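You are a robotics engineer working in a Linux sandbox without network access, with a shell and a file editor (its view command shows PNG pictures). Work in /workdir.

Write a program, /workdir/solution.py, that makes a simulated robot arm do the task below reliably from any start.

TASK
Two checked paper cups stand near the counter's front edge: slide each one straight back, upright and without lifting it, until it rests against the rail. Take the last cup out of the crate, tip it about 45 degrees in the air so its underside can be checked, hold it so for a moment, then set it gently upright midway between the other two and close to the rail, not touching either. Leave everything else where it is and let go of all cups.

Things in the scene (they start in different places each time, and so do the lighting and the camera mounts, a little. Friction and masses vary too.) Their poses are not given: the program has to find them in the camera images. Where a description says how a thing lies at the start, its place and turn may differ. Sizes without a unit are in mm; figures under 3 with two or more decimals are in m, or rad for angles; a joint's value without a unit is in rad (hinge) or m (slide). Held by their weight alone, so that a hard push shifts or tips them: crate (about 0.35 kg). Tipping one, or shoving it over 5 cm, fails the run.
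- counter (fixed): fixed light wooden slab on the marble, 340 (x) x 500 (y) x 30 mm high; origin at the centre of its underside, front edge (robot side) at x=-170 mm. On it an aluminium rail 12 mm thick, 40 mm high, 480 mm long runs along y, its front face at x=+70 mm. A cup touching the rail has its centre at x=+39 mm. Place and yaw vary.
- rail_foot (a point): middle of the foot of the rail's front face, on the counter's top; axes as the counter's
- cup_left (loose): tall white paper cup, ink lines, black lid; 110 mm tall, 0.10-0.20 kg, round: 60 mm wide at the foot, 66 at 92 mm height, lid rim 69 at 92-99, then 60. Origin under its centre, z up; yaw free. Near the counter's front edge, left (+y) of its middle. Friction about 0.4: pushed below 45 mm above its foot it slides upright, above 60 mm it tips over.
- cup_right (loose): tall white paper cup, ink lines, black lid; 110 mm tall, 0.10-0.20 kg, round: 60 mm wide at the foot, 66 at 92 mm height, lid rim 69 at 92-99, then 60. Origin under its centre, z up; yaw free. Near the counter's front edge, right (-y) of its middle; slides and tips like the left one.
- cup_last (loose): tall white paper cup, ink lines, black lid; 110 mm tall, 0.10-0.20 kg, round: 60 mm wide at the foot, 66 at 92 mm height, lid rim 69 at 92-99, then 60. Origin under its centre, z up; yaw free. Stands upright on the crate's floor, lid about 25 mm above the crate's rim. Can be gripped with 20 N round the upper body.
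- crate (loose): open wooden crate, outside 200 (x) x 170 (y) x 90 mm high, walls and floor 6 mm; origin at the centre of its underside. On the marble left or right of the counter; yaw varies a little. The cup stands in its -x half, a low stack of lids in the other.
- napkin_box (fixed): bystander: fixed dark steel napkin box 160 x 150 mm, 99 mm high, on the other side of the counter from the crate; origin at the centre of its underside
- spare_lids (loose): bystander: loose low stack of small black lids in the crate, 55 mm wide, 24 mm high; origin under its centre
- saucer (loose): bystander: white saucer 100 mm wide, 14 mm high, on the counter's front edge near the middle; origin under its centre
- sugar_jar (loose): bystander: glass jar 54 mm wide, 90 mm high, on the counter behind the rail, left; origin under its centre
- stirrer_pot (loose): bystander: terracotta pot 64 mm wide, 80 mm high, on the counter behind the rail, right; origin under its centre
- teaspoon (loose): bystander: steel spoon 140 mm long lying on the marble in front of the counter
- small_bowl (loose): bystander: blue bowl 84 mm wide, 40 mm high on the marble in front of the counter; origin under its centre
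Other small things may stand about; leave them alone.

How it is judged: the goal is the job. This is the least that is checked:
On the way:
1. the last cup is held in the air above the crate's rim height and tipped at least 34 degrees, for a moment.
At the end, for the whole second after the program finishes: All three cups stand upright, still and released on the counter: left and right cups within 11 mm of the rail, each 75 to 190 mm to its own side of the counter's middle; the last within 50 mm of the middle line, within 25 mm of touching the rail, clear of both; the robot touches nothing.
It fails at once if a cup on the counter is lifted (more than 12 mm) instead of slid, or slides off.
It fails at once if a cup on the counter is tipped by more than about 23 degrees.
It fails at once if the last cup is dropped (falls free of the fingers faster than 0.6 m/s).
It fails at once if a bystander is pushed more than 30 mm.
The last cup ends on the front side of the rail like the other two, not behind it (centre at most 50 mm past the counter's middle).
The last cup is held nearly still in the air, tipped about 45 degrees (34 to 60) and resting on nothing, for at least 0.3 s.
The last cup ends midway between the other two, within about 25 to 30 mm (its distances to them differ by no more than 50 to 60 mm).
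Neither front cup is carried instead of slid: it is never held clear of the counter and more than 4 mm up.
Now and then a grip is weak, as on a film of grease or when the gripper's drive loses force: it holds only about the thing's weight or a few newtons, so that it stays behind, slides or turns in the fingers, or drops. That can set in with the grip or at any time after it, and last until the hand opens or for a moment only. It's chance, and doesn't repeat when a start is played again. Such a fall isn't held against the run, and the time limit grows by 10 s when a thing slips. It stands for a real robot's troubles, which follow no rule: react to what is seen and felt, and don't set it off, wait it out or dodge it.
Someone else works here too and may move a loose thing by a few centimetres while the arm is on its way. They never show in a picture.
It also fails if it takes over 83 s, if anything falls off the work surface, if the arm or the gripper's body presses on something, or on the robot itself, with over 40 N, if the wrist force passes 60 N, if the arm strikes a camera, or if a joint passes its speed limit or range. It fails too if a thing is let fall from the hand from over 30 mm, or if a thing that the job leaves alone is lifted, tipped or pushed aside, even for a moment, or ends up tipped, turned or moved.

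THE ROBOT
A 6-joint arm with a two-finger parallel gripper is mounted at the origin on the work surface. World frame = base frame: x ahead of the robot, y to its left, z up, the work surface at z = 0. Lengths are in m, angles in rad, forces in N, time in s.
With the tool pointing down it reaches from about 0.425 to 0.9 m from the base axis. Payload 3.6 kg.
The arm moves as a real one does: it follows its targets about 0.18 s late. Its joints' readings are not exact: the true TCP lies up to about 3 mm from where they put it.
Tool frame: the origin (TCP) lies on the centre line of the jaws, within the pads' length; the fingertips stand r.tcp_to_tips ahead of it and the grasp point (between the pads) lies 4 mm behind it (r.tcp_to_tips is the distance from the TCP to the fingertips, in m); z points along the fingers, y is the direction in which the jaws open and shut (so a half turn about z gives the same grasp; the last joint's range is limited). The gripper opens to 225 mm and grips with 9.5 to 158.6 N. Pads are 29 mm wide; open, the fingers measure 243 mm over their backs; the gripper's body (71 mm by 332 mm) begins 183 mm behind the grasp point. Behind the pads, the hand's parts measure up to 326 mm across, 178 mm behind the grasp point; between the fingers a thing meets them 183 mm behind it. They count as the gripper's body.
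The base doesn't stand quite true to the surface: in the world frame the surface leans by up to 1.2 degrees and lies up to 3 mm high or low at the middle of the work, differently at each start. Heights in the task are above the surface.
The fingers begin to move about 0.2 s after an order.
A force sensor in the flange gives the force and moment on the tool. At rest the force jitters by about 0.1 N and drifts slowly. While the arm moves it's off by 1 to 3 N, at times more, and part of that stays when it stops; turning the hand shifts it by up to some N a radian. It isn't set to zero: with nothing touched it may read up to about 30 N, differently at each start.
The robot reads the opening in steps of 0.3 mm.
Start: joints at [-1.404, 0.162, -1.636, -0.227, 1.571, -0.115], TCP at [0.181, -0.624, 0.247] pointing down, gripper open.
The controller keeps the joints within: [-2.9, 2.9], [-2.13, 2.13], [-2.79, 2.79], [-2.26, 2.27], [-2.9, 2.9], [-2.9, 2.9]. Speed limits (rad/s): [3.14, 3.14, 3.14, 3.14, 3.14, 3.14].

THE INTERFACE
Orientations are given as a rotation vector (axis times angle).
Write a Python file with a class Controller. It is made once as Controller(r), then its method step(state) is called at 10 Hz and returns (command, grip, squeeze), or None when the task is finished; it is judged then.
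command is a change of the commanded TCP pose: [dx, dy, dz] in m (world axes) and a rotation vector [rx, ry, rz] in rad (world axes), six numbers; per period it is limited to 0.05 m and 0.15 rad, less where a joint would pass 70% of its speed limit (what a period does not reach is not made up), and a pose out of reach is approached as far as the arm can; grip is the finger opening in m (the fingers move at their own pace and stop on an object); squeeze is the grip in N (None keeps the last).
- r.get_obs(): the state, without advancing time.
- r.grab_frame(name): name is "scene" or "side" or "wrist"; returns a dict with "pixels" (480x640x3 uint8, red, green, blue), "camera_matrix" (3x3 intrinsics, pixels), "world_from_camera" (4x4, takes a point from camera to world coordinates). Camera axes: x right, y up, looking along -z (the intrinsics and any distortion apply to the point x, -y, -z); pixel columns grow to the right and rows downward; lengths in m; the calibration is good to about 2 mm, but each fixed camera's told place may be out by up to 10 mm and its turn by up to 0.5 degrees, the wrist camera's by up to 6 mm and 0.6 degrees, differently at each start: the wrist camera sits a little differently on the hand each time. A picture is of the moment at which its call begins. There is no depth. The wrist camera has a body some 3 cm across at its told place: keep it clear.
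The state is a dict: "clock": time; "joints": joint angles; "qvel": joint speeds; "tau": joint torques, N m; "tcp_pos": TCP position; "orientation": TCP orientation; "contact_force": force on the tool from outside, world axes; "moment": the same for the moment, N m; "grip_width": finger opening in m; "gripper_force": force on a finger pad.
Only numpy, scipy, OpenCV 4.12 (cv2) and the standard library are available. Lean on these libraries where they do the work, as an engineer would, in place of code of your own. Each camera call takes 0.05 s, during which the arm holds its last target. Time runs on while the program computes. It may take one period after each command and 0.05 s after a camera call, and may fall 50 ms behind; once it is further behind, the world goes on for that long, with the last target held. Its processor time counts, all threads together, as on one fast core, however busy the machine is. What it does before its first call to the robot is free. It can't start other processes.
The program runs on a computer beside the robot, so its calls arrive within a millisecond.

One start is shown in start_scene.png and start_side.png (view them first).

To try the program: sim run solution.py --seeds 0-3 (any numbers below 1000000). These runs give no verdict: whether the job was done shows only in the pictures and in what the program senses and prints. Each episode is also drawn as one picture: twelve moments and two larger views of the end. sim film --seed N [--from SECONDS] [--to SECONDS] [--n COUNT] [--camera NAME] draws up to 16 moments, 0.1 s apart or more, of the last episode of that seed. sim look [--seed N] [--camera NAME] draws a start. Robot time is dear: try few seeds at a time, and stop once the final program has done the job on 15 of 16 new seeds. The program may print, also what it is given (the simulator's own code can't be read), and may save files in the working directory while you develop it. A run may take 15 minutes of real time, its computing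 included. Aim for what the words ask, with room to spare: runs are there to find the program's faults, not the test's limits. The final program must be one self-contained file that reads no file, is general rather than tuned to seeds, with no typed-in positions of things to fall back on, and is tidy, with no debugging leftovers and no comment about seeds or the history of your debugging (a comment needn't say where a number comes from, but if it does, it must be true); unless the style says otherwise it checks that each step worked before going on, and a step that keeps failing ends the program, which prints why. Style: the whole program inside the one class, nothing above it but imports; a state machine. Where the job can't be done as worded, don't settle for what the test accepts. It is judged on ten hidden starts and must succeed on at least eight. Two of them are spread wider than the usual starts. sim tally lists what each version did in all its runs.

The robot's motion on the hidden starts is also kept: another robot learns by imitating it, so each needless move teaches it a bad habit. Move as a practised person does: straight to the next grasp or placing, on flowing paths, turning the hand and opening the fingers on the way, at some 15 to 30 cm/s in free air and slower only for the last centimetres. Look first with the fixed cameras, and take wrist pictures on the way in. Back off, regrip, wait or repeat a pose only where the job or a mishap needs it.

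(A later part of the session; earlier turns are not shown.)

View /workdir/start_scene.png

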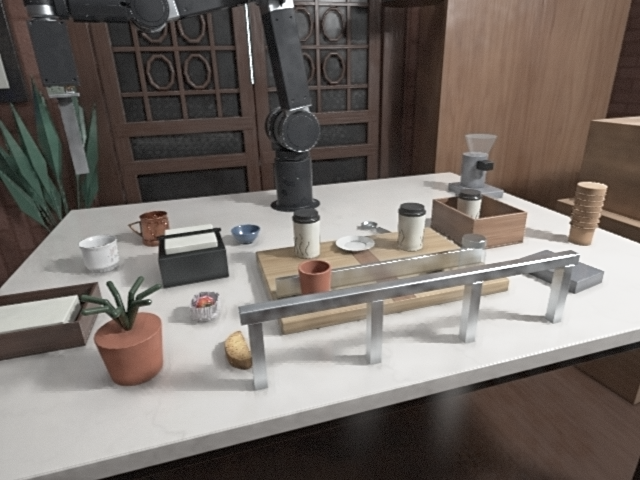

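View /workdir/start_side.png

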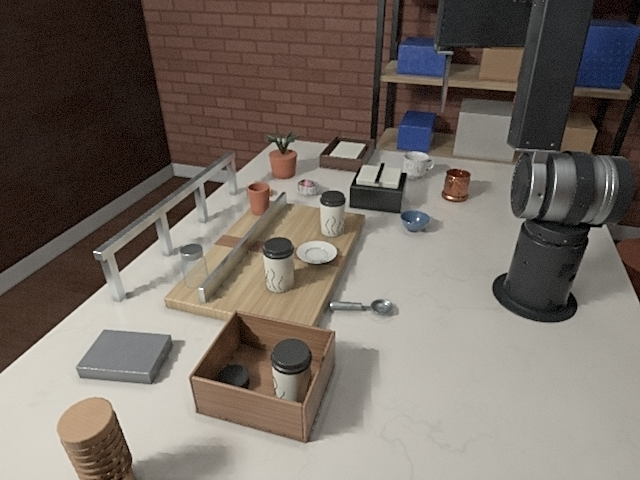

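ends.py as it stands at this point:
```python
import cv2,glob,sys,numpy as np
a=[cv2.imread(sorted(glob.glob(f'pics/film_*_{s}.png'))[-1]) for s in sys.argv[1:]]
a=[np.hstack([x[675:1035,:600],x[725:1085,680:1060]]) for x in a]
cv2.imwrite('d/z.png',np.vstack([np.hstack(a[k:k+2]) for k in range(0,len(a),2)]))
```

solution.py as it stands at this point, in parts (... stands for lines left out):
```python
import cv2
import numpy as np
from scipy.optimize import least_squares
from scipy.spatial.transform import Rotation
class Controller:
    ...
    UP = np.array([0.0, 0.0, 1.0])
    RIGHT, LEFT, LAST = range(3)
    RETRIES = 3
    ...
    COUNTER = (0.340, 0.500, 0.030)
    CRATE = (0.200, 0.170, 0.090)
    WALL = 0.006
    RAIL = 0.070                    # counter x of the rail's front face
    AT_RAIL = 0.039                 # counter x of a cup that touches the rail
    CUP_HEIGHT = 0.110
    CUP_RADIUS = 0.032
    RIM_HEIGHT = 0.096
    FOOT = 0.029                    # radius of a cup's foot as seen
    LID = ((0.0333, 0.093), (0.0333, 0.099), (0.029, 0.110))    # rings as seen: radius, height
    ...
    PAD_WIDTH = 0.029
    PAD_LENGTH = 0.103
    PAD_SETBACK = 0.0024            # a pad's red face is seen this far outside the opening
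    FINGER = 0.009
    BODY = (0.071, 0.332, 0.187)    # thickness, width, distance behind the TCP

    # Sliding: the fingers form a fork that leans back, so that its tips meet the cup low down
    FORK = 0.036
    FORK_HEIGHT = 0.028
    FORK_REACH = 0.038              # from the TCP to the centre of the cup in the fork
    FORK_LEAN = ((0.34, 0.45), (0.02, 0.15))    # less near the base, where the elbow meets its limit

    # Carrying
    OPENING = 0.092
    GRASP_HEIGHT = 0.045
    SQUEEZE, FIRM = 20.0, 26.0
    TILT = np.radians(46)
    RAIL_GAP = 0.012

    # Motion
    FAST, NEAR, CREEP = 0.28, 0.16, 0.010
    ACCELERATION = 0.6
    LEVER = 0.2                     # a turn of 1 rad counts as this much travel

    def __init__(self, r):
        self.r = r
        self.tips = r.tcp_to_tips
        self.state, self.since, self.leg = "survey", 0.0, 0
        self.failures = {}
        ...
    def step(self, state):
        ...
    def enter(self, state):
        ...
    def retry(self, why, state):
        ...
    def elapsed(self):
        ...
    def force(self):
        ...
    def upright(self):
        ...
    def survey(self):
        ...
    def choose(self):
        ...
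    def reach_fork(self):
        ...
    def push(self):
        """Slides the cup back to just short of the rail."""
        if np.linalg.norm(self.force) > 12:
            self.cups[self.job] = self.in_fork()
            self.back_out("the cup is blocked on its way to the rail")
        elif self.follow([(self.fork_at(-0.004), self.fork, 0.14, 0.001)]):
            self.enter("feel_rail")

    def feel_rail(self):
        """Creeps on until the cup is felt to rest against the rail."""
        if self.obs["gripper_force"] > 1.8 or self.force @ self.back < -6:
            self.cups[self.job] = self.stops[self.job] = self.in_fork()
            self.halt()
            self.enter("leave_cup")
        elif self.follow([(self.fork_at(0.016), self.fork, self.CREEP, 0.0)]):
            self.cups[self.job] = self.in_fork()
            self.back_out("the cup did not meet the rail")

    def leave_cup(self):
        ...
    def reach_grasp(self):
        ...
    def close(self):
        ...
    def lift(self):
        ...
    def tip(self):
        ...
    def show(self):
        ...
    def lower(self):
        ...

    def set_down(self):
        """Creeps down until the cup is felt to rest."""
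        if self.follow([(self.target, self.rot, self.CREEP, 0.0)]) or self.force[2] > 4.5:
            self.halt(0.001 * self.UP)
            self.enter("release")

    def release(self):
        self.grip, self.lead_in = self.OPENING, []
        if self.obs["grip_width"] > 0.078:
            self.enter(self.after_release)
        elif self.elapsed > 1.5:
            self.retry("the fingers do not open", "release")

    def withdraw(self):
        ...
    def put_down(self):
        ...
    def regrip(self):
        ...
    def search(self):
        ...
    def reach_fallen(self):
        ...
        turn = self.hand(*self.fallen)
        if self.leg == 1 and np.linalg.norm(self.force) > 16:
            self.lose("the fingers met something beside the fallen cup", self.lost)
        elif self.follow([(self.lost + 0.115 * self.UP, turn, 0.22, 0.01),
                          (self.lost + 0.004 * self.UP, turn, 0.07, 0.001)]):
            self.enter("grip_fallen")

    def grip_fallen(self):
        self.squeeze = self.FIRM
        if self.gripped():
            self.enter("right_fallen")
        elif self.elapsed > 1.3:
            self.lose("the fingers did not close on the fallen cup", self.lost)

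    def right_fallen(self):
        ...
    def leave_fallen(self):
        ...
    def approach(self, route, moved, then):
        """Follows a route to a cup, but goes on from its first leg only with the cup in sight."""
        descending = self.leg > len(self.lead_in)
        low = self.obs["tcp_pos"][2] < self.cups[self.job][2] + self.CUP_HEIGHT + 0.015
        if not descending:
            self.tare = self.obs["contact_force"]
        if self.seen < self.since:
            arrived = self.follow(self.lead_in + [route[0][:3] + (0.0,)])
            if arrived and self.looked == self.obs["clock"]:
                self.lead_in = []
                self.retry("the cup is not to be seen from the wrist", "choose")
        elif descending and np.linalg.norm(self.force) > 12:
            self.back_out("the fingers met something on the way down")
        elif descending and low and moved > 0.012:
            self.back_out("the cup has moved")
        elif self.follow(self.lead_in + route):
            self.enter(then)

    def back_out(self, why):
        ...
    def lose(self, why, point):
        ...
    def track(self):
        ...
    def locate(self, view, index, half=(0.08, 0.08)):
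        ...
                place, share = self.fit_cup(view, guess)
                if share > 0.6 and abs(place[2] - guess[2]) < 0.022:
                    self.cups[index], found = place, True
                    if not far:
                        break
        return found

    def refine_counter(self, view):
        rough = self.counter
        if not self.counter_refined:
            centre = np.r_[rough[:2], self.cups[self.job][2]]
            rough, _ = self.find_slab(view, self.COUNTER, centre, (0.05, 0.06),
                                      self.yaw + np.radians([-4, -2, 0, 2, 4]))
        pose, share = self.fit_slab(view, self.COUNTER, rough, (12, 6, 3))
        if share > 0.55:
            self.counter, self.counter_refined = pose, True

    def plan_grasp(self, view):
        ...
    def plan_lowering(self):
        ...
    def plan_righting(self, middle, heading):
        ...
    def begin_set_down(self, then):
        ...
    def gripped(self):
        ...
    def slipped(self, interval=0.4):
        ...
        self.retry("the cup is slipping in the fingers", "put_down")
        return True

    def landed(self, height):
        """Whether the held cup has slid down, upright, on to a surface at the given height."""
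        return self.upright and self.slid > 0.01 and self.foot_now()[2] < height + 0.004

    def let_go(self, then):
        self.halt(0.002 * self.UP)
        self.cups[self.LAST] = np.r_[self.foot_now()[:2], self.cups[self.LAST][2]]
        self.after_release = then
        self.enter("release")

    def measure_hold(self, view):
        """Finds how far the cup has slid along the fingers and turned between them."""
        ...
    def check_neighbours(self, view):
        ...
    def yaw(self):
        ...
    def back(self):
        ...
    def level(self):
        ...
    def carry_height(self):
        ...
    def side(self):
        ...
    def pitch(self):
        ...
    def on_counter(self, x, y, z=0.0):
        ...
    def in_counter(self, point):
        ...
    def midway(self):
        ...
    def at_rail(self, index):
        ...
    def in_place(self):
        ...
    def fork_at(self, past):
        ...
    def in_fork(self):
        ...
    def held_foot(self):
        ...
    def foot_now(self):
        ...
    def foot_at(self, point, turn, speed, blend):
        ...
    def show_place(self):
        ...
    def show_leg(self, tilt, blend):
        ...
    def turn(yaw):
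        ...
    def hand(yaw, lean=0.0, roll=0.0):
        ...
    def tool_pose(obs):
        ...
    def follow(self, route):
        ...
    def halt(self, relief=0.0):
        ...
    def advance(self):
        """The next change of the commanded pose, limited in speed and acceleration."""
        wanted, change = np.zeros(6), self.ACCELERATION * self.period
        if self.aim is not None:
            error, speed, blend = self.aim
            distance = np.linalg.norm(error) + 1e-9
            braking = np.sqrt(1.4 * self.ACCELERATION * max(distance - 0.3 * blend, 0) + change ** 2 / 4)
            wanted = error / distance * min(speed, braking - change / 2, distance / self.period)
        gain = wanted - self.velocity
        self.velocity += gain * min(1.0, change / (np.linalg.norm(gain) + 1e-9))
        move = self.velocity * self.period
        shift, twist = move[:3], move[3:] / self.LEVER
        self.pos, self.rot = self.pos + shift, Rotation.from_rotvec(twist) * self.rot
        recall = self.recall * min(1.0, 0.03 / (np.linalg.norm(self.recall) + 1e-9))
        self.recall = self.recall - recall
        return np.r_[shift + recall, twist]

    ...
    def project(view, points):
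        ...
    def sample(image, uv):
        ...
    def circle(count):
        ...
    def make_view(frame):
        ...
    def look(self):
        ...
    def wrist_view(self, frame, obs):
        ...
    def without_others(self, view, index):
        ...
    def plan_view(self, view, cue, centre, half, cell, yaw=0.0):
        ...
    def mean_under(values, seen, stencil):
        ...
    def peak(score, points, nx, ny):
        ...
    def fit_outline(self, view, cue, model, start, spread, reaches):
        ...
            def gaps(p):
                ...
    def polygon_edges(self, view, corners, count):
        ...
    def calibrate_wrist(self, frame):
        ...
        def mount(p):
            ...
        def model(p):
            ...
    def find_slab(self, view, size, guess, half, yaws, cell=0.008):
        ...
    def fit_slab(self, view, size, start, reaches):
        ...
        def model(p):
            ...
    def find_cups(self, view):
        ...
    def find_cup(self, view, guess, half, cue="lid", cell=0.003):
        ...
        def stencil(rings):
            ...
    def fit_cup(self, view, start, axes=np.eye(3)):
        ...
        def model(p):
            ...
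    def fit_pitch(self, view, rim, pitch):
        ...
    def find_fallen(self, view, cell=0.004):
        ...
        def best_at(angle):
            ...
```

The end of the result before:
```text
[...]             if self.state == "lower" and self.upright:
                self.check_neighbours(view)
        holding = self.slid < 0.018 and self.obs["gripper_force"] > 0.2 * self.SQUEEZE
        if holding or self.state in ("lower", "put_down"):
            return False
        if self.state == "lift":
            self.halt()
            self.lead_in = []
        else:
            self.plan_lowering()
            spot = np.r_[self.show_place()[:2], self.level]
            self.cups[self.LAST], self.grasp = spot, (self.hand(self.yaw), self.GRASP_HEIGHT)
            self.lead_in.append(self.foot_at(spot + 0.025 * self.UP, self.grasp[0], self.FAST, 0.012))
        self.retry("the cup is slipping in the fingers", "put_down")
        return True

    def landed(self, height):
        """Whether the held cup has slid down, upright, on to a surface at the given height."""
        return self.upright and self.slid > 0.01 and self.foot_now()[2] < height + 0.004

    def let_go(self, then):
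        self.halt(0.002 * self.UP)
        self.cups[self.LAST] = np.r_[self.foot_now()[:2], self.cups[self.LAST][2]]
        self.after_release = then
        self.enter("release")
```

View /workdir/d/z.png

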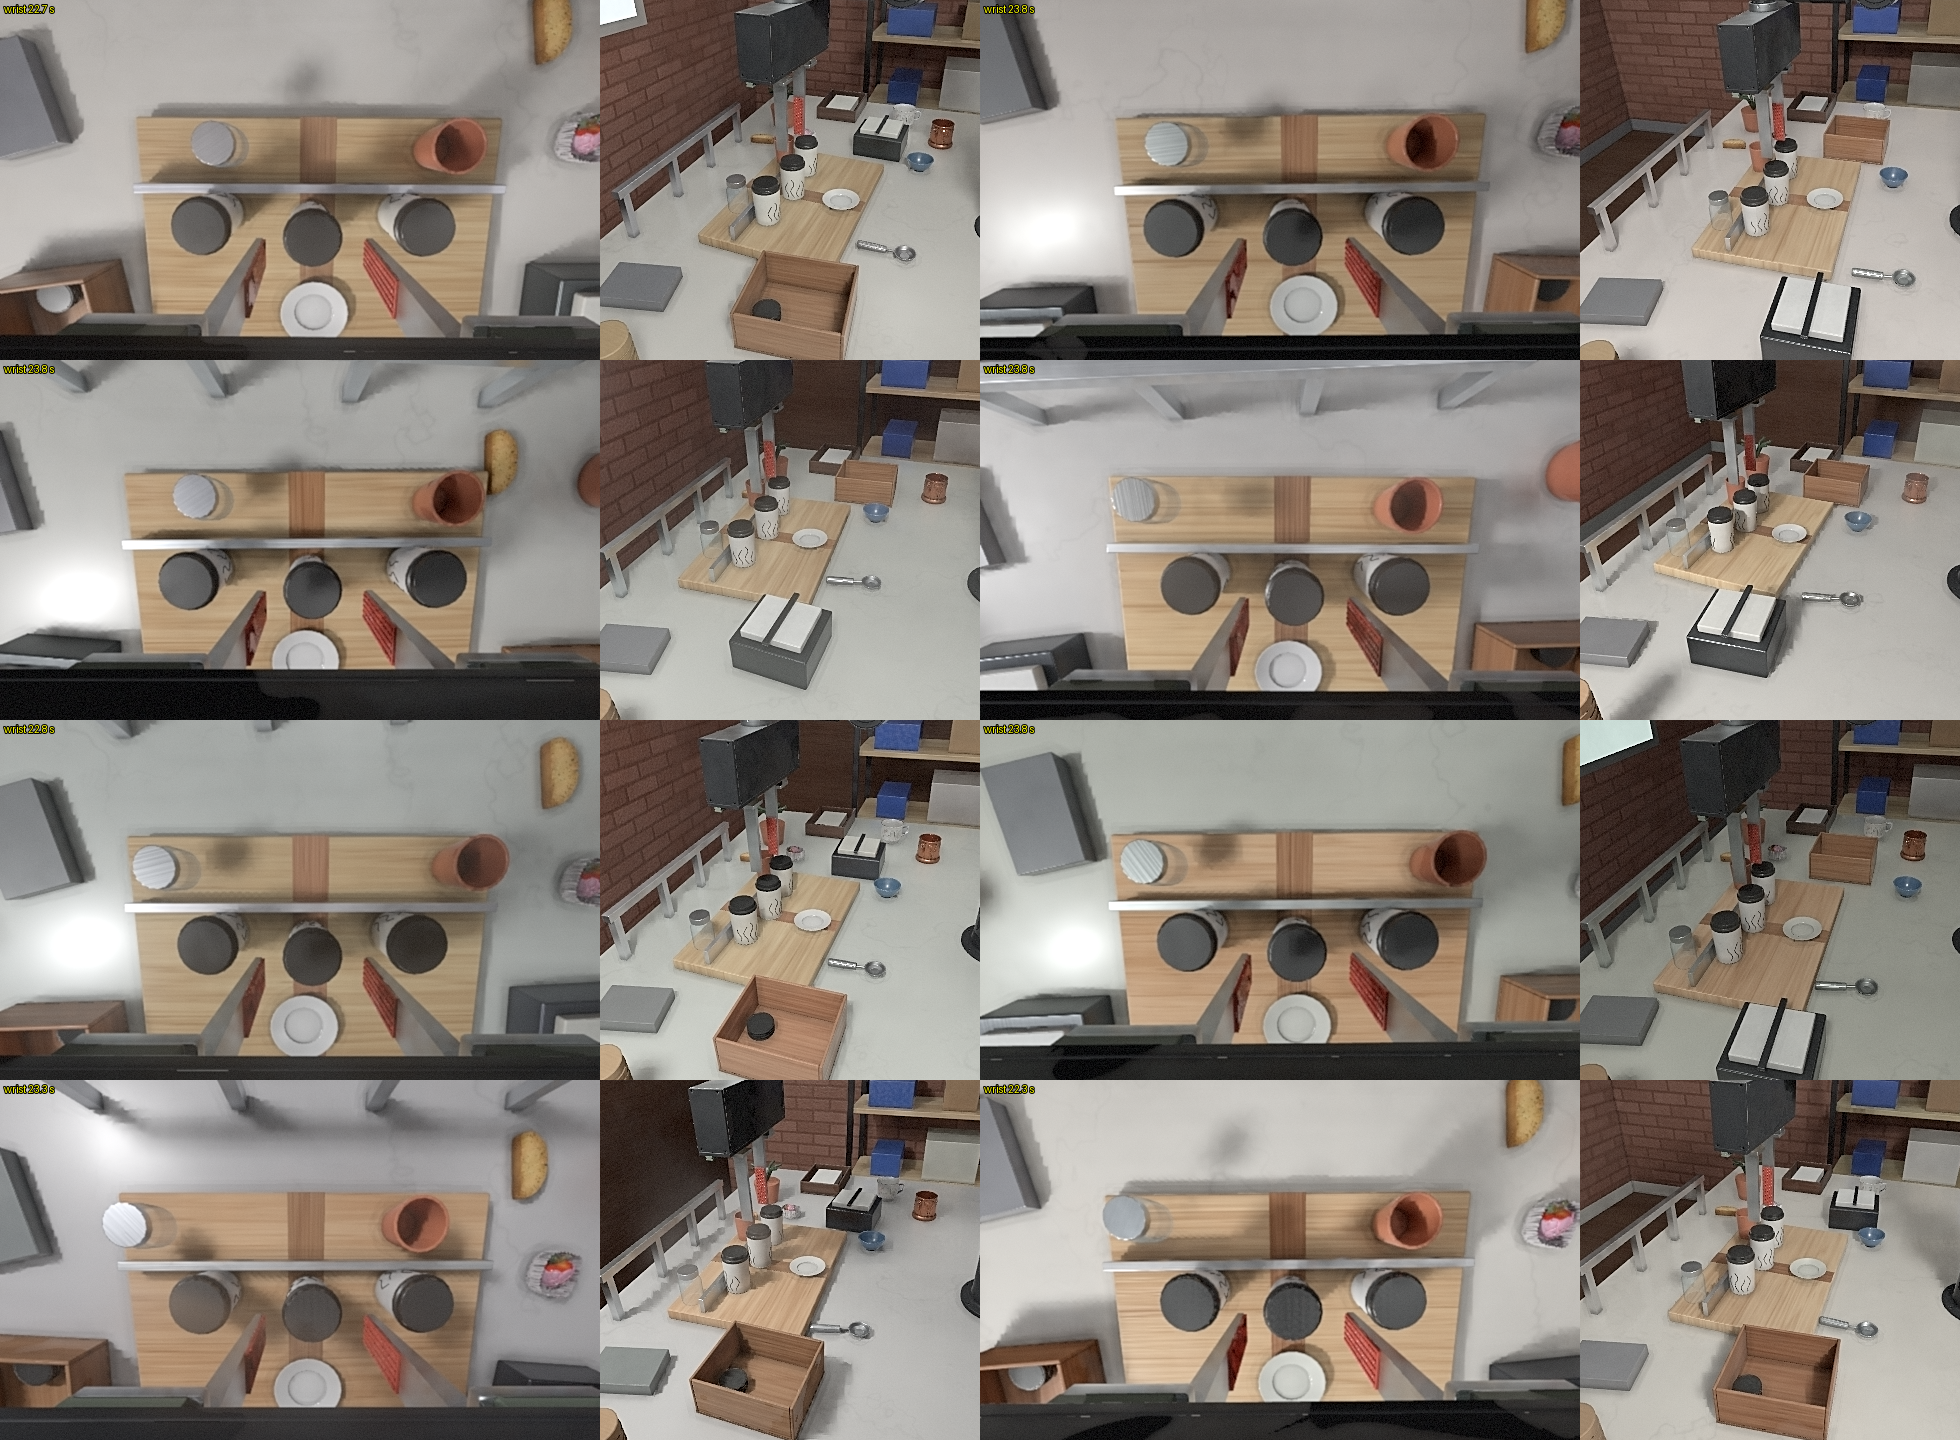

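```bash
cd /workdir; python3 - <<'E'
m=open('solution.py').read()
def rep(a,b):
    global m
    assert a in m,a
    m=m.replace(a,b)
rep('if arrived and self.looked == self.obs["clock"]:','if arrived and self.elapsed > 0 and self.looked == self.obs["clock"]:')
rep('''        if np.linalg.norm(self.force) > 12:
            self.cups[self.job] = self.in_fork()
            self.back_out("the cup is blocked on its way to the rail")
        elif self.follow([(self.fork_at(-0.004), self.fork, 0.14, 0.001)]):
            self.enter("feel_rail")
''','''        short = self.fork_at(-0.004 if self.counter_refined else -0.02)
        touching = self.obs["gripper_force"] > self.RAIL_FORCE
        if touching and (short - self.obs["tcp_pos"]) @ self.back < 0.012:
            self.enter("feel_rail")
        elif np.linalg.norm(self.force) > 12:
            self.cups[self.job] = self.in_fork()
            self.back_out("the cup is blocked on its way to the rail")
        elif self.follow([(short, self.fork, 0.14, 0.001)]):
            self.enter("feel_rail")
''')
rep('self.obs["gripper_force"] > 1.8 or','self.obs["gripper_force"] > self.RAIL_FORCE or')
rep("\n    # Carrying\n","    RAIL_FORCE = 1.8                # on a pad, as the stopped cup wedges into the fork\n\n    # Carrying\n")
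rep("self.fork_at(0.016)","self.fork_at(0.018)")
rep('''        move = self.velocity * self.period
''','''        move = self.velocity * self.period
        move *= min(1.0, self.MAX_TURN * self.LEVER / (np.linalg.norm(move[3:]) + 1e-9))
''')
rep("    LEVER = 0.2 ","    MAX_TURN = 0.14                 # rad in one period\n    LEVER = 0.2 ")
rep('''    def release(self):
''','''    def release(self):
        """Opens the fingers."""
''')
rep('''    def grip_fallen(self):
''','''    def grip_fallen(self):
        """Grips the lying cup firmly, so that it cannot swing while it is turned."""
''')
rep('''    def refine_counter(self, view):
''','''    def refine_counter(self, view):
        """Improves the counter's pose from its outline in a wrist picture."""
''')
rep('''    def let_go(self, then):
''','''    def let_go(self, then):
        """Stops and releases a cup that already stands."""
''')
open('solution.py','w').write(m)
E
sed -n 38,66p solution.py; sim run solution.py --seeds 200-207 | grep -v 'drawn\|printed'; python3 ends.py 200 201 202 203 204 205 206 207
```

View /workdir/d/z.png

```text

    # Hand
    PAD_WIDTH = 0.029
    PAD_LENGTH = 0.103
    PAD_SETBACK = 0.0024            # a pad's red face is seen this far outside the opening
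    FINGER = 0.009
    BODY = (0.071, 0.332, 0.187)    # thickness, width, distance behind the TCP

    # Sliding: the fingers form a fork that leans back, so that its tips meet the cup low down
    FORK = 0.036
    FORK_HEIGHT = 0.028
    FORK_REACH = 0.038              # from the TCP to the centre of the cup in the fork
    FORK_LEAN = ((0.34, 0.45), (0.02, 0.15))    # less near the base, where the elbow meets its limit
    RAIL_FORCE = 1.8                # on a pad, as the stopped cup wedges into the fork

    # Carrying
    OPENING = 0.092
    GRASP_HEIGHT = 0.045
    SQUEEZE, FIRM = 20.0, 26.0
    TILT = np.radians(46)
    RAIL_GAP = 0.012

    # Motion
    FAST, NEAR, CREEP = 0.28, 0.16, 0.010
    ACCELERATION = 0.6
    MAX_TURN = 0.14                 # rad in one period
    LEVER = 0.2                     # a turn of 1 rad counts as this much travel

    def __init__(self, r):
seed 200: ran (22.48 s, 0.18 s of it while the program computed)
  peaks (forces smoothed over 0.04 s; joint_speed as a share of its limit): {'wrist_N': 12.67, 'joint_speed': 0.32}
    21.1 s: all three cups stand at the rail
seed 201: ran (22.97 s, 0.07 s of it while the program computed)
  peaks (forces smoothed over 0.04 s; joint_speed as a share of its limit): {'wrist_N': 16.23, 'joint_speed': 0.34}
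    21.6 s: all three cups stand at the rail
seed 202: ran (24.42 s, 0.17 s of it while the program computed)
  peaks (forces smoothed over 0.04 s; joint_speed as a share of its limit): {'wrist_N': 12.16, 'joint_speed': 0.33}
    23.1 s: all three cups stand at the rail
seed 203: ran (22.75 s, 0.15 s of it while the program computed)
  peaks (forces smoothed over 0.04 s; joint_speed as a share of its limit): {'wrist_N': 19.07, 'joint_speed': 0.37}
    21.4 s: all three cups stand at the rail
seed 204: ran (22.85 s)
  peaks (forces smoothed over 0.04 s; joint_speed as a share of its limit): {'wrist_N': 14.12, 'joint_speed': 0.35}
    21.5 s: all three cups stand at the rail
seed 205: ran (22.97 s, 0.07 s of it while the program computed)
  peaks (forces smoothed over 0.04 s; joint_speed as a share of its limit): {'wrist_N': 18.45, 'joint_speed': 0.33}
    21.6 s: all three cups stand at the rail
seed 206: ran (23.93 s, 0.18 s of it while the program computed)
  peaks (forces smoothed over 0.04 s; joint_speed as a share of its limit): {'wrist_N': 19.1, 'joint_speed': 0.37}
    22.6 s: all three cups stand at the rail
seed 207: ran (24.02 s, 0.12 s of it while the program computed)
  peaks (forces smoothed over 0.04 s; joint_speed as a share of its limit): {'wrist_N': 16.28, 'joint_speed': 0.32}
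    22.7 s: all three cups stand at the rail
8 run
```

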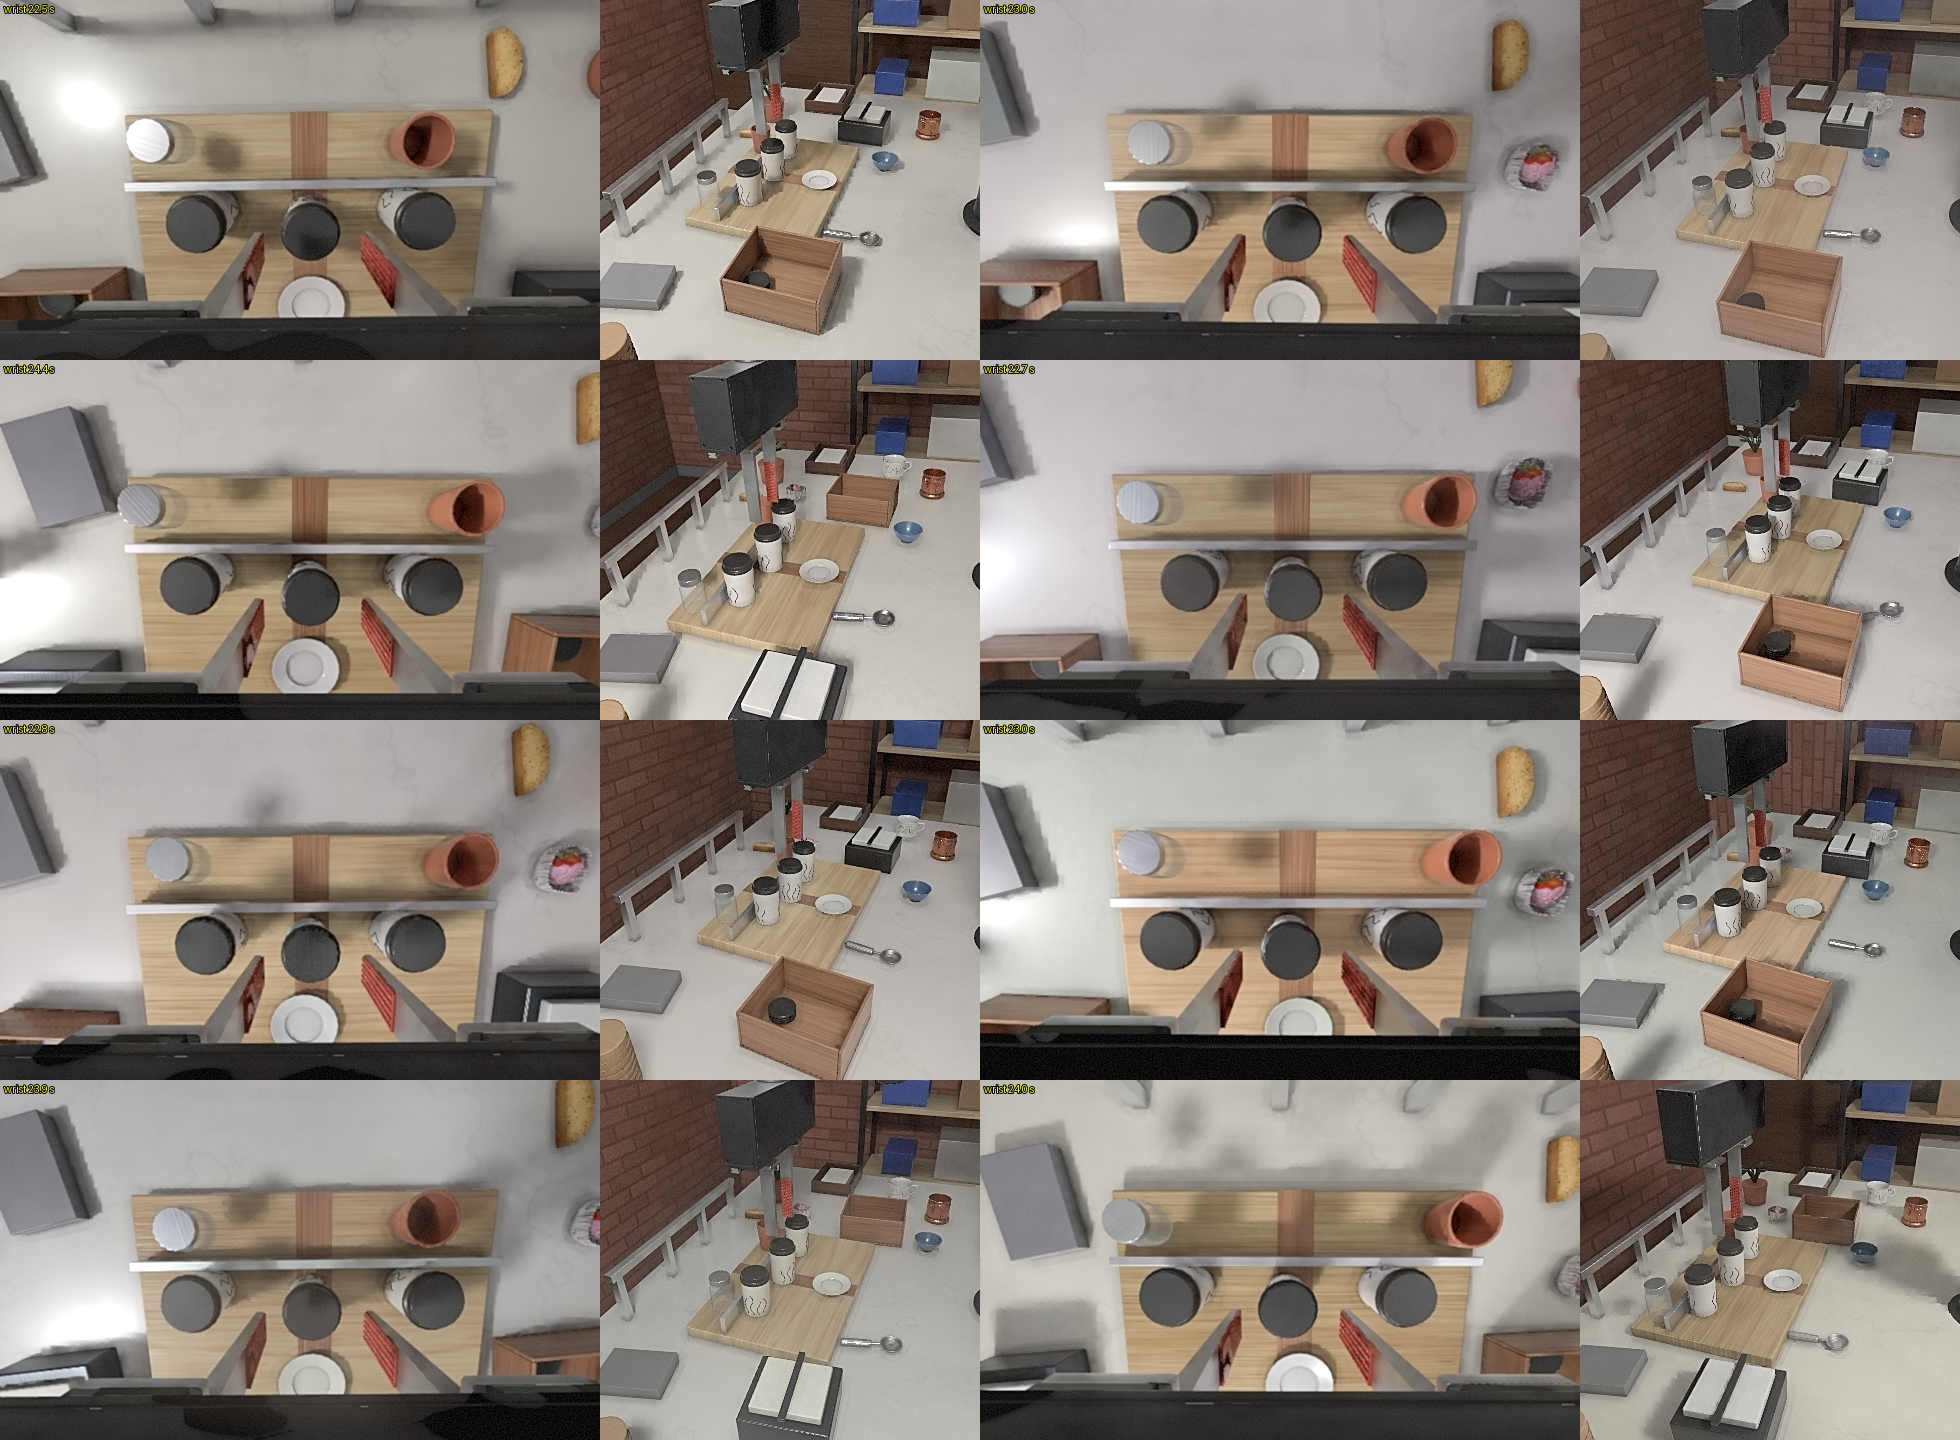

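```bash
cd /workdir; md5sum solution.py; sim run solution.py --seeds 208-215 | grep -v 'drawn\|printed'; python3 ends.py 208 209 210 211 212 213 214 215
```

```text
528b1221d0e20d2a6a153cf8b89666f0  solution.py
seed 208: ran (22.75 s)
  peaks (forces smoothed over 0.04 s; joint_speed as a share of its limit): {'wrist_N': 12.05, 'joint_speed': 0.29}
    21.4 s: all three cups stand at the rail
seed 209: ran (22.56 s, 0.06 s of it while the program computed)
  peaks (forces smoothed over 0.04 s; joint_speed as a share of its limit): {'wrist_N': 13.89, 'joint_speed': 0.36}
    21.2 s: all three cups stand at the rail
seed 210: ran (23.23 s, 0.08 s of it while the program computed)
  peaks (forces smoothed over 0.04 s; joint_speed as a share of its limit): {'wrist_N': 14.45, 'joint_speed': 0.3}
    21.9 s: all three cups stand at the rail
seed 211: ran (23.1 s)
  peaks (forces smoothed over 0.04 s; joint_speed as a share of its limit): {'wrist_N': 16.48, 'joint_speed': 0.31}
    21.8 s: all three cups stand at the rail
seed 212: ran (24.16 s, 0.06 s of it while the program computed)
  peaks (forces smoothed over 0.04 s; joint_speed as a share of its limit): {'wrist_N': 13.71, 'joint_speed': 0.31}
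    22.8 s: all three cups stand at the rail
seed 213: ran (23.04 s, 0.09 s of it while the program computed)
  peaks (forces smoothed over 0.04 s; joint_speed as a share of its limit): {'wrist_N': 11.84, 'joint_speed': 0.32}
    21.7 s: all three cups stand at the rail
seed 214: ran (22.97 s, 0.17 s of it while the program computed)
  peaks (forces smoothed over 0.04 s; joint_speed as a share of its limit): {'wrist_N': 11.26, 'joint_speed': 0.35}
    21.6 s: all three cups stand at the rail
seed 215: ran (23.75 s)
  peaks (forces smoothed over 0.04 s; joint_speed as a share of its limit): {'wrist_N': 18.26, 'joint_speed': 0.33}
    22.4 s: all three cups stand at the rail
8 run
```

View /workdir/d/z.png

```bash
cd /workdir; sim tally; sim film --seed 215 --from 14 --to 20 --n 16 --camera side; grep -n -i 'seed\|debug\|open(' solution.py; head -20 solution.py
```

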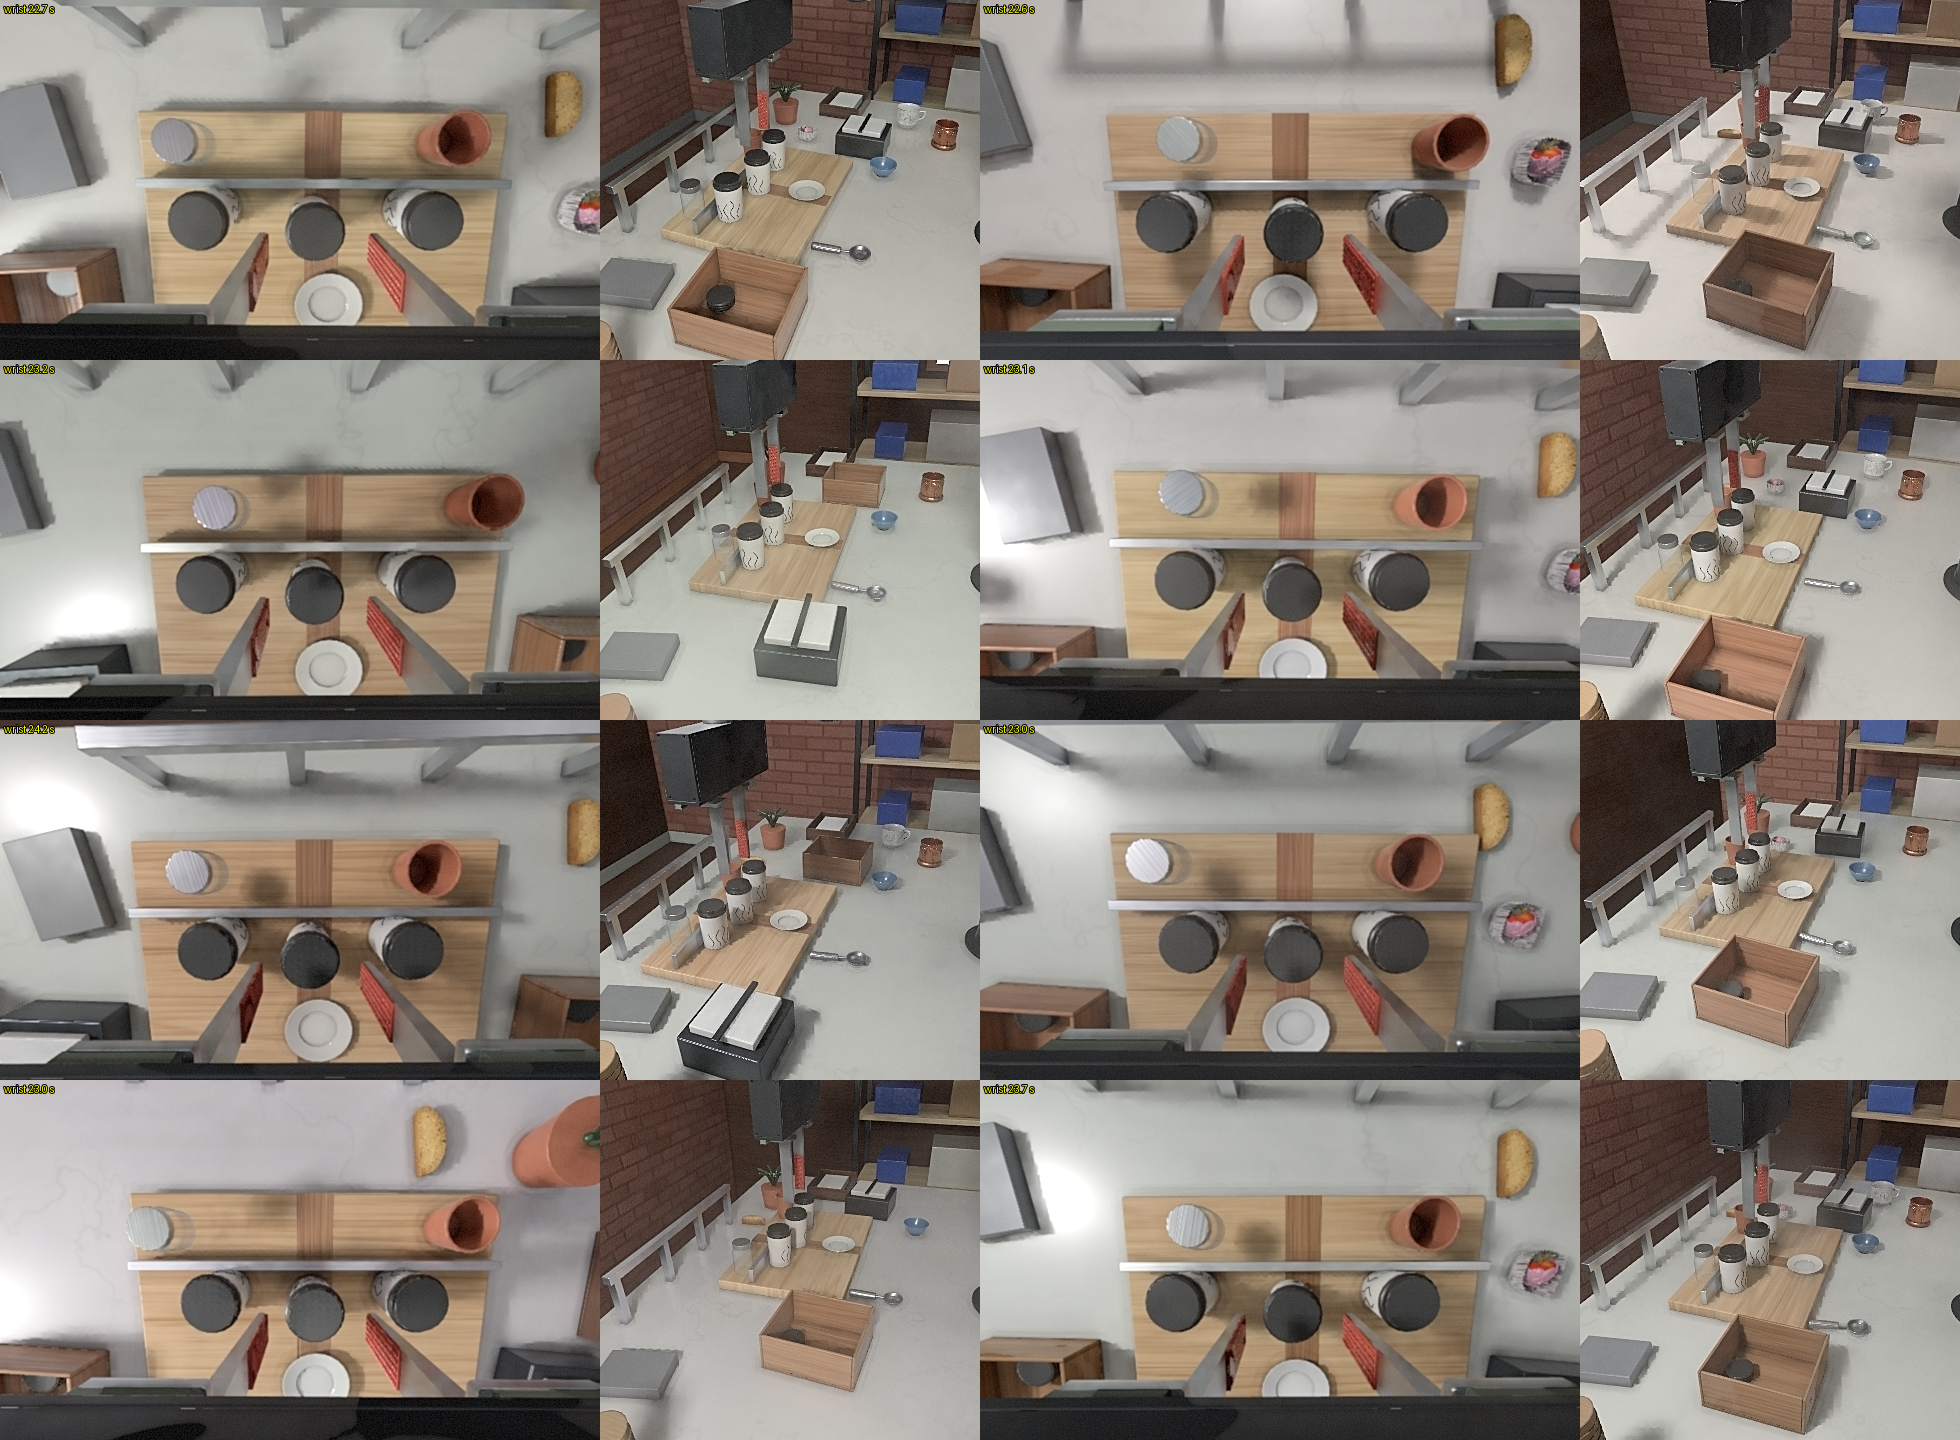

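```text
versions 1-7: 30 runs
version 8, dev.py: 1 runs, on seeds 8; peak wrist force 13 N, highest fall 0 mm, largest shift of a thing to be left alone 0 mm
version 9, dev.py: 6 runs, on seeds 1-6; peak wrist force 20 N, highest fall 0 mm, largest shift of a thing to be left alone 0 mm
version 10, dev12.py: 1 runs, on seeds 12; peak wrist force 15 N, highest fall 15 mm, largest shift of a thing to be left alone 0 mm
version 11, dev13.py: 1 runs, on seeds 13; peak wrist force 17 N, highest fall 7 mm, largest shift of a thing to be left alone 2 mm
version 12, dev14.py: 1 runs, on seeds 14; peak wrist force 11 N, highest fall 0 mm, largest shift of a thing to be left alone 0 mm
version 13, dev15.py: 1 runs, on seeds 15; peak wrist force 18 N, highest fall 0 mm, largest shift of a thing to be left alone 0 mm
version 14, dev16.py: 1 runs, on seeds 16; peak wrist force 18 N, highest fall 34 mm, largest shift of a thing to be left alone 0 mm
version 15, dev16.py: 1 runs, on seeds 16; peak wrist force 18 N, highest fall 37 mm, largest shift of a thing to be left alone 5 mm
version 16, dev17.py: 1 runs, on seeds 17; peak wrist force 58 N, highest fall 49 mm, largest shift of a thing to be left alone 0 mm
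version 17, dev.py: 1 runs, on seeds 9; peak wrist force 15 N, highest fall 0 mm, largest shift of a thing to be left alone 0 mm
version 18, solution.py: 8 runs, on seeds 100-107; peak wrist force 19 N, highest fall 0 mm, largest shift of a thing to be left alone 0 mm
version 19, solution.py as it stands: 16 runs, on seeds 200-215; peak wrist force 19 N, highest fall 0 mm, largest shift of a thing to be left alone 0 mm
picture: /workdir/pics/part_5_215.png
import cv2
import numpy as np
from scipy.optimize import least_squares
from scipy.spatial.transform import Rotation


class Controller:
    """Slides two cups back to the rail, then shows a third and sets it down between them.

    A state machine: each state is a method that aims the hand and names the next state.
    The side camera gives the layout; the wrist camera refines each place on the way in.

        survey -> choose -> reach_fork -> push -> feel_rail -> leave_cup -> choose
        choose -> reach_grasp -> close -> lift -> tip -> show -> lower -> set_down
               -> release -> withdraw -> choose -> done
        after a slip: put_down -> set_down -> release -> regrip -> close
        after a drop: search -> choose, or for a cup on its side: search -> reach_fallen
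               -> grip_fallen -> right_fallen -> set_down -> release -> leave_fallen -> search

    Lengths are in m. A standing cup's place is the centre of its foot.
```

View /workdir/pics/part_5_215.png

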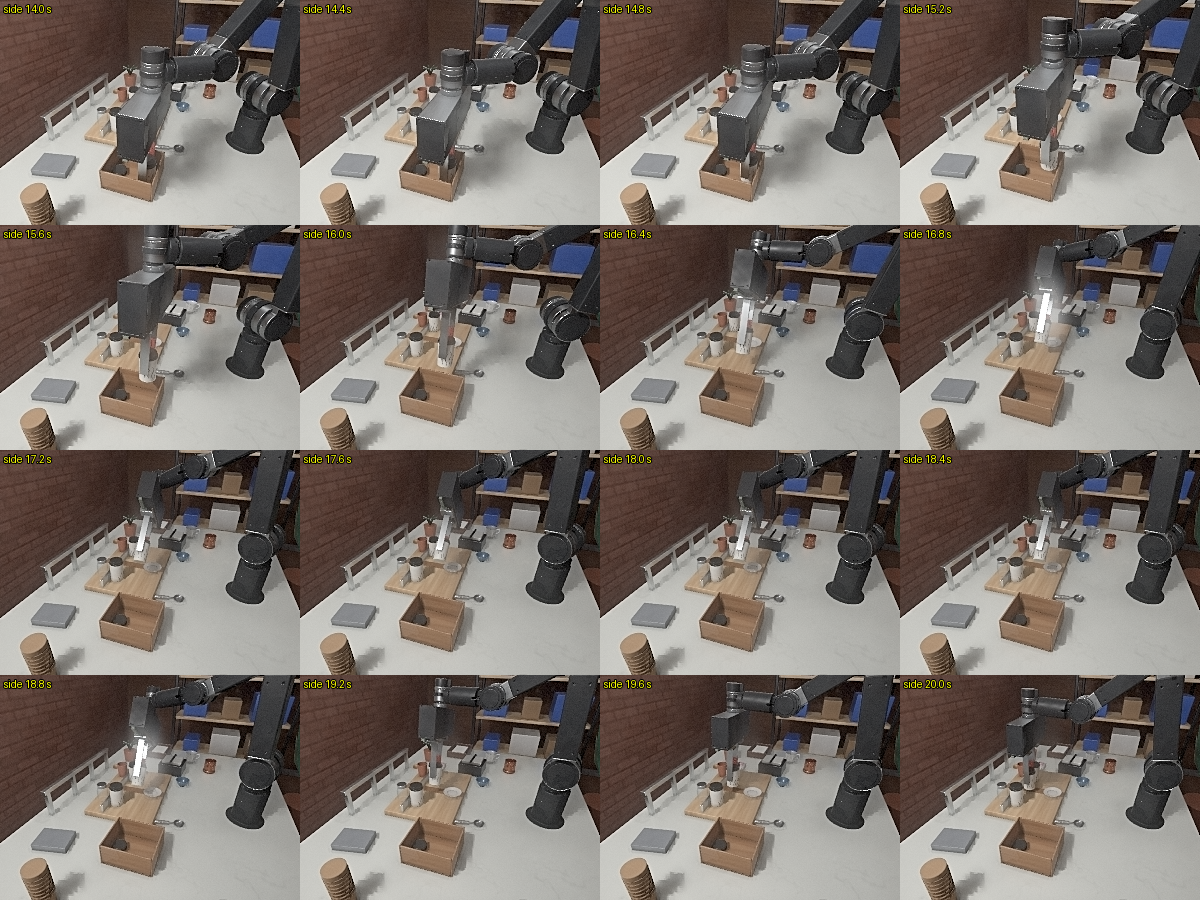

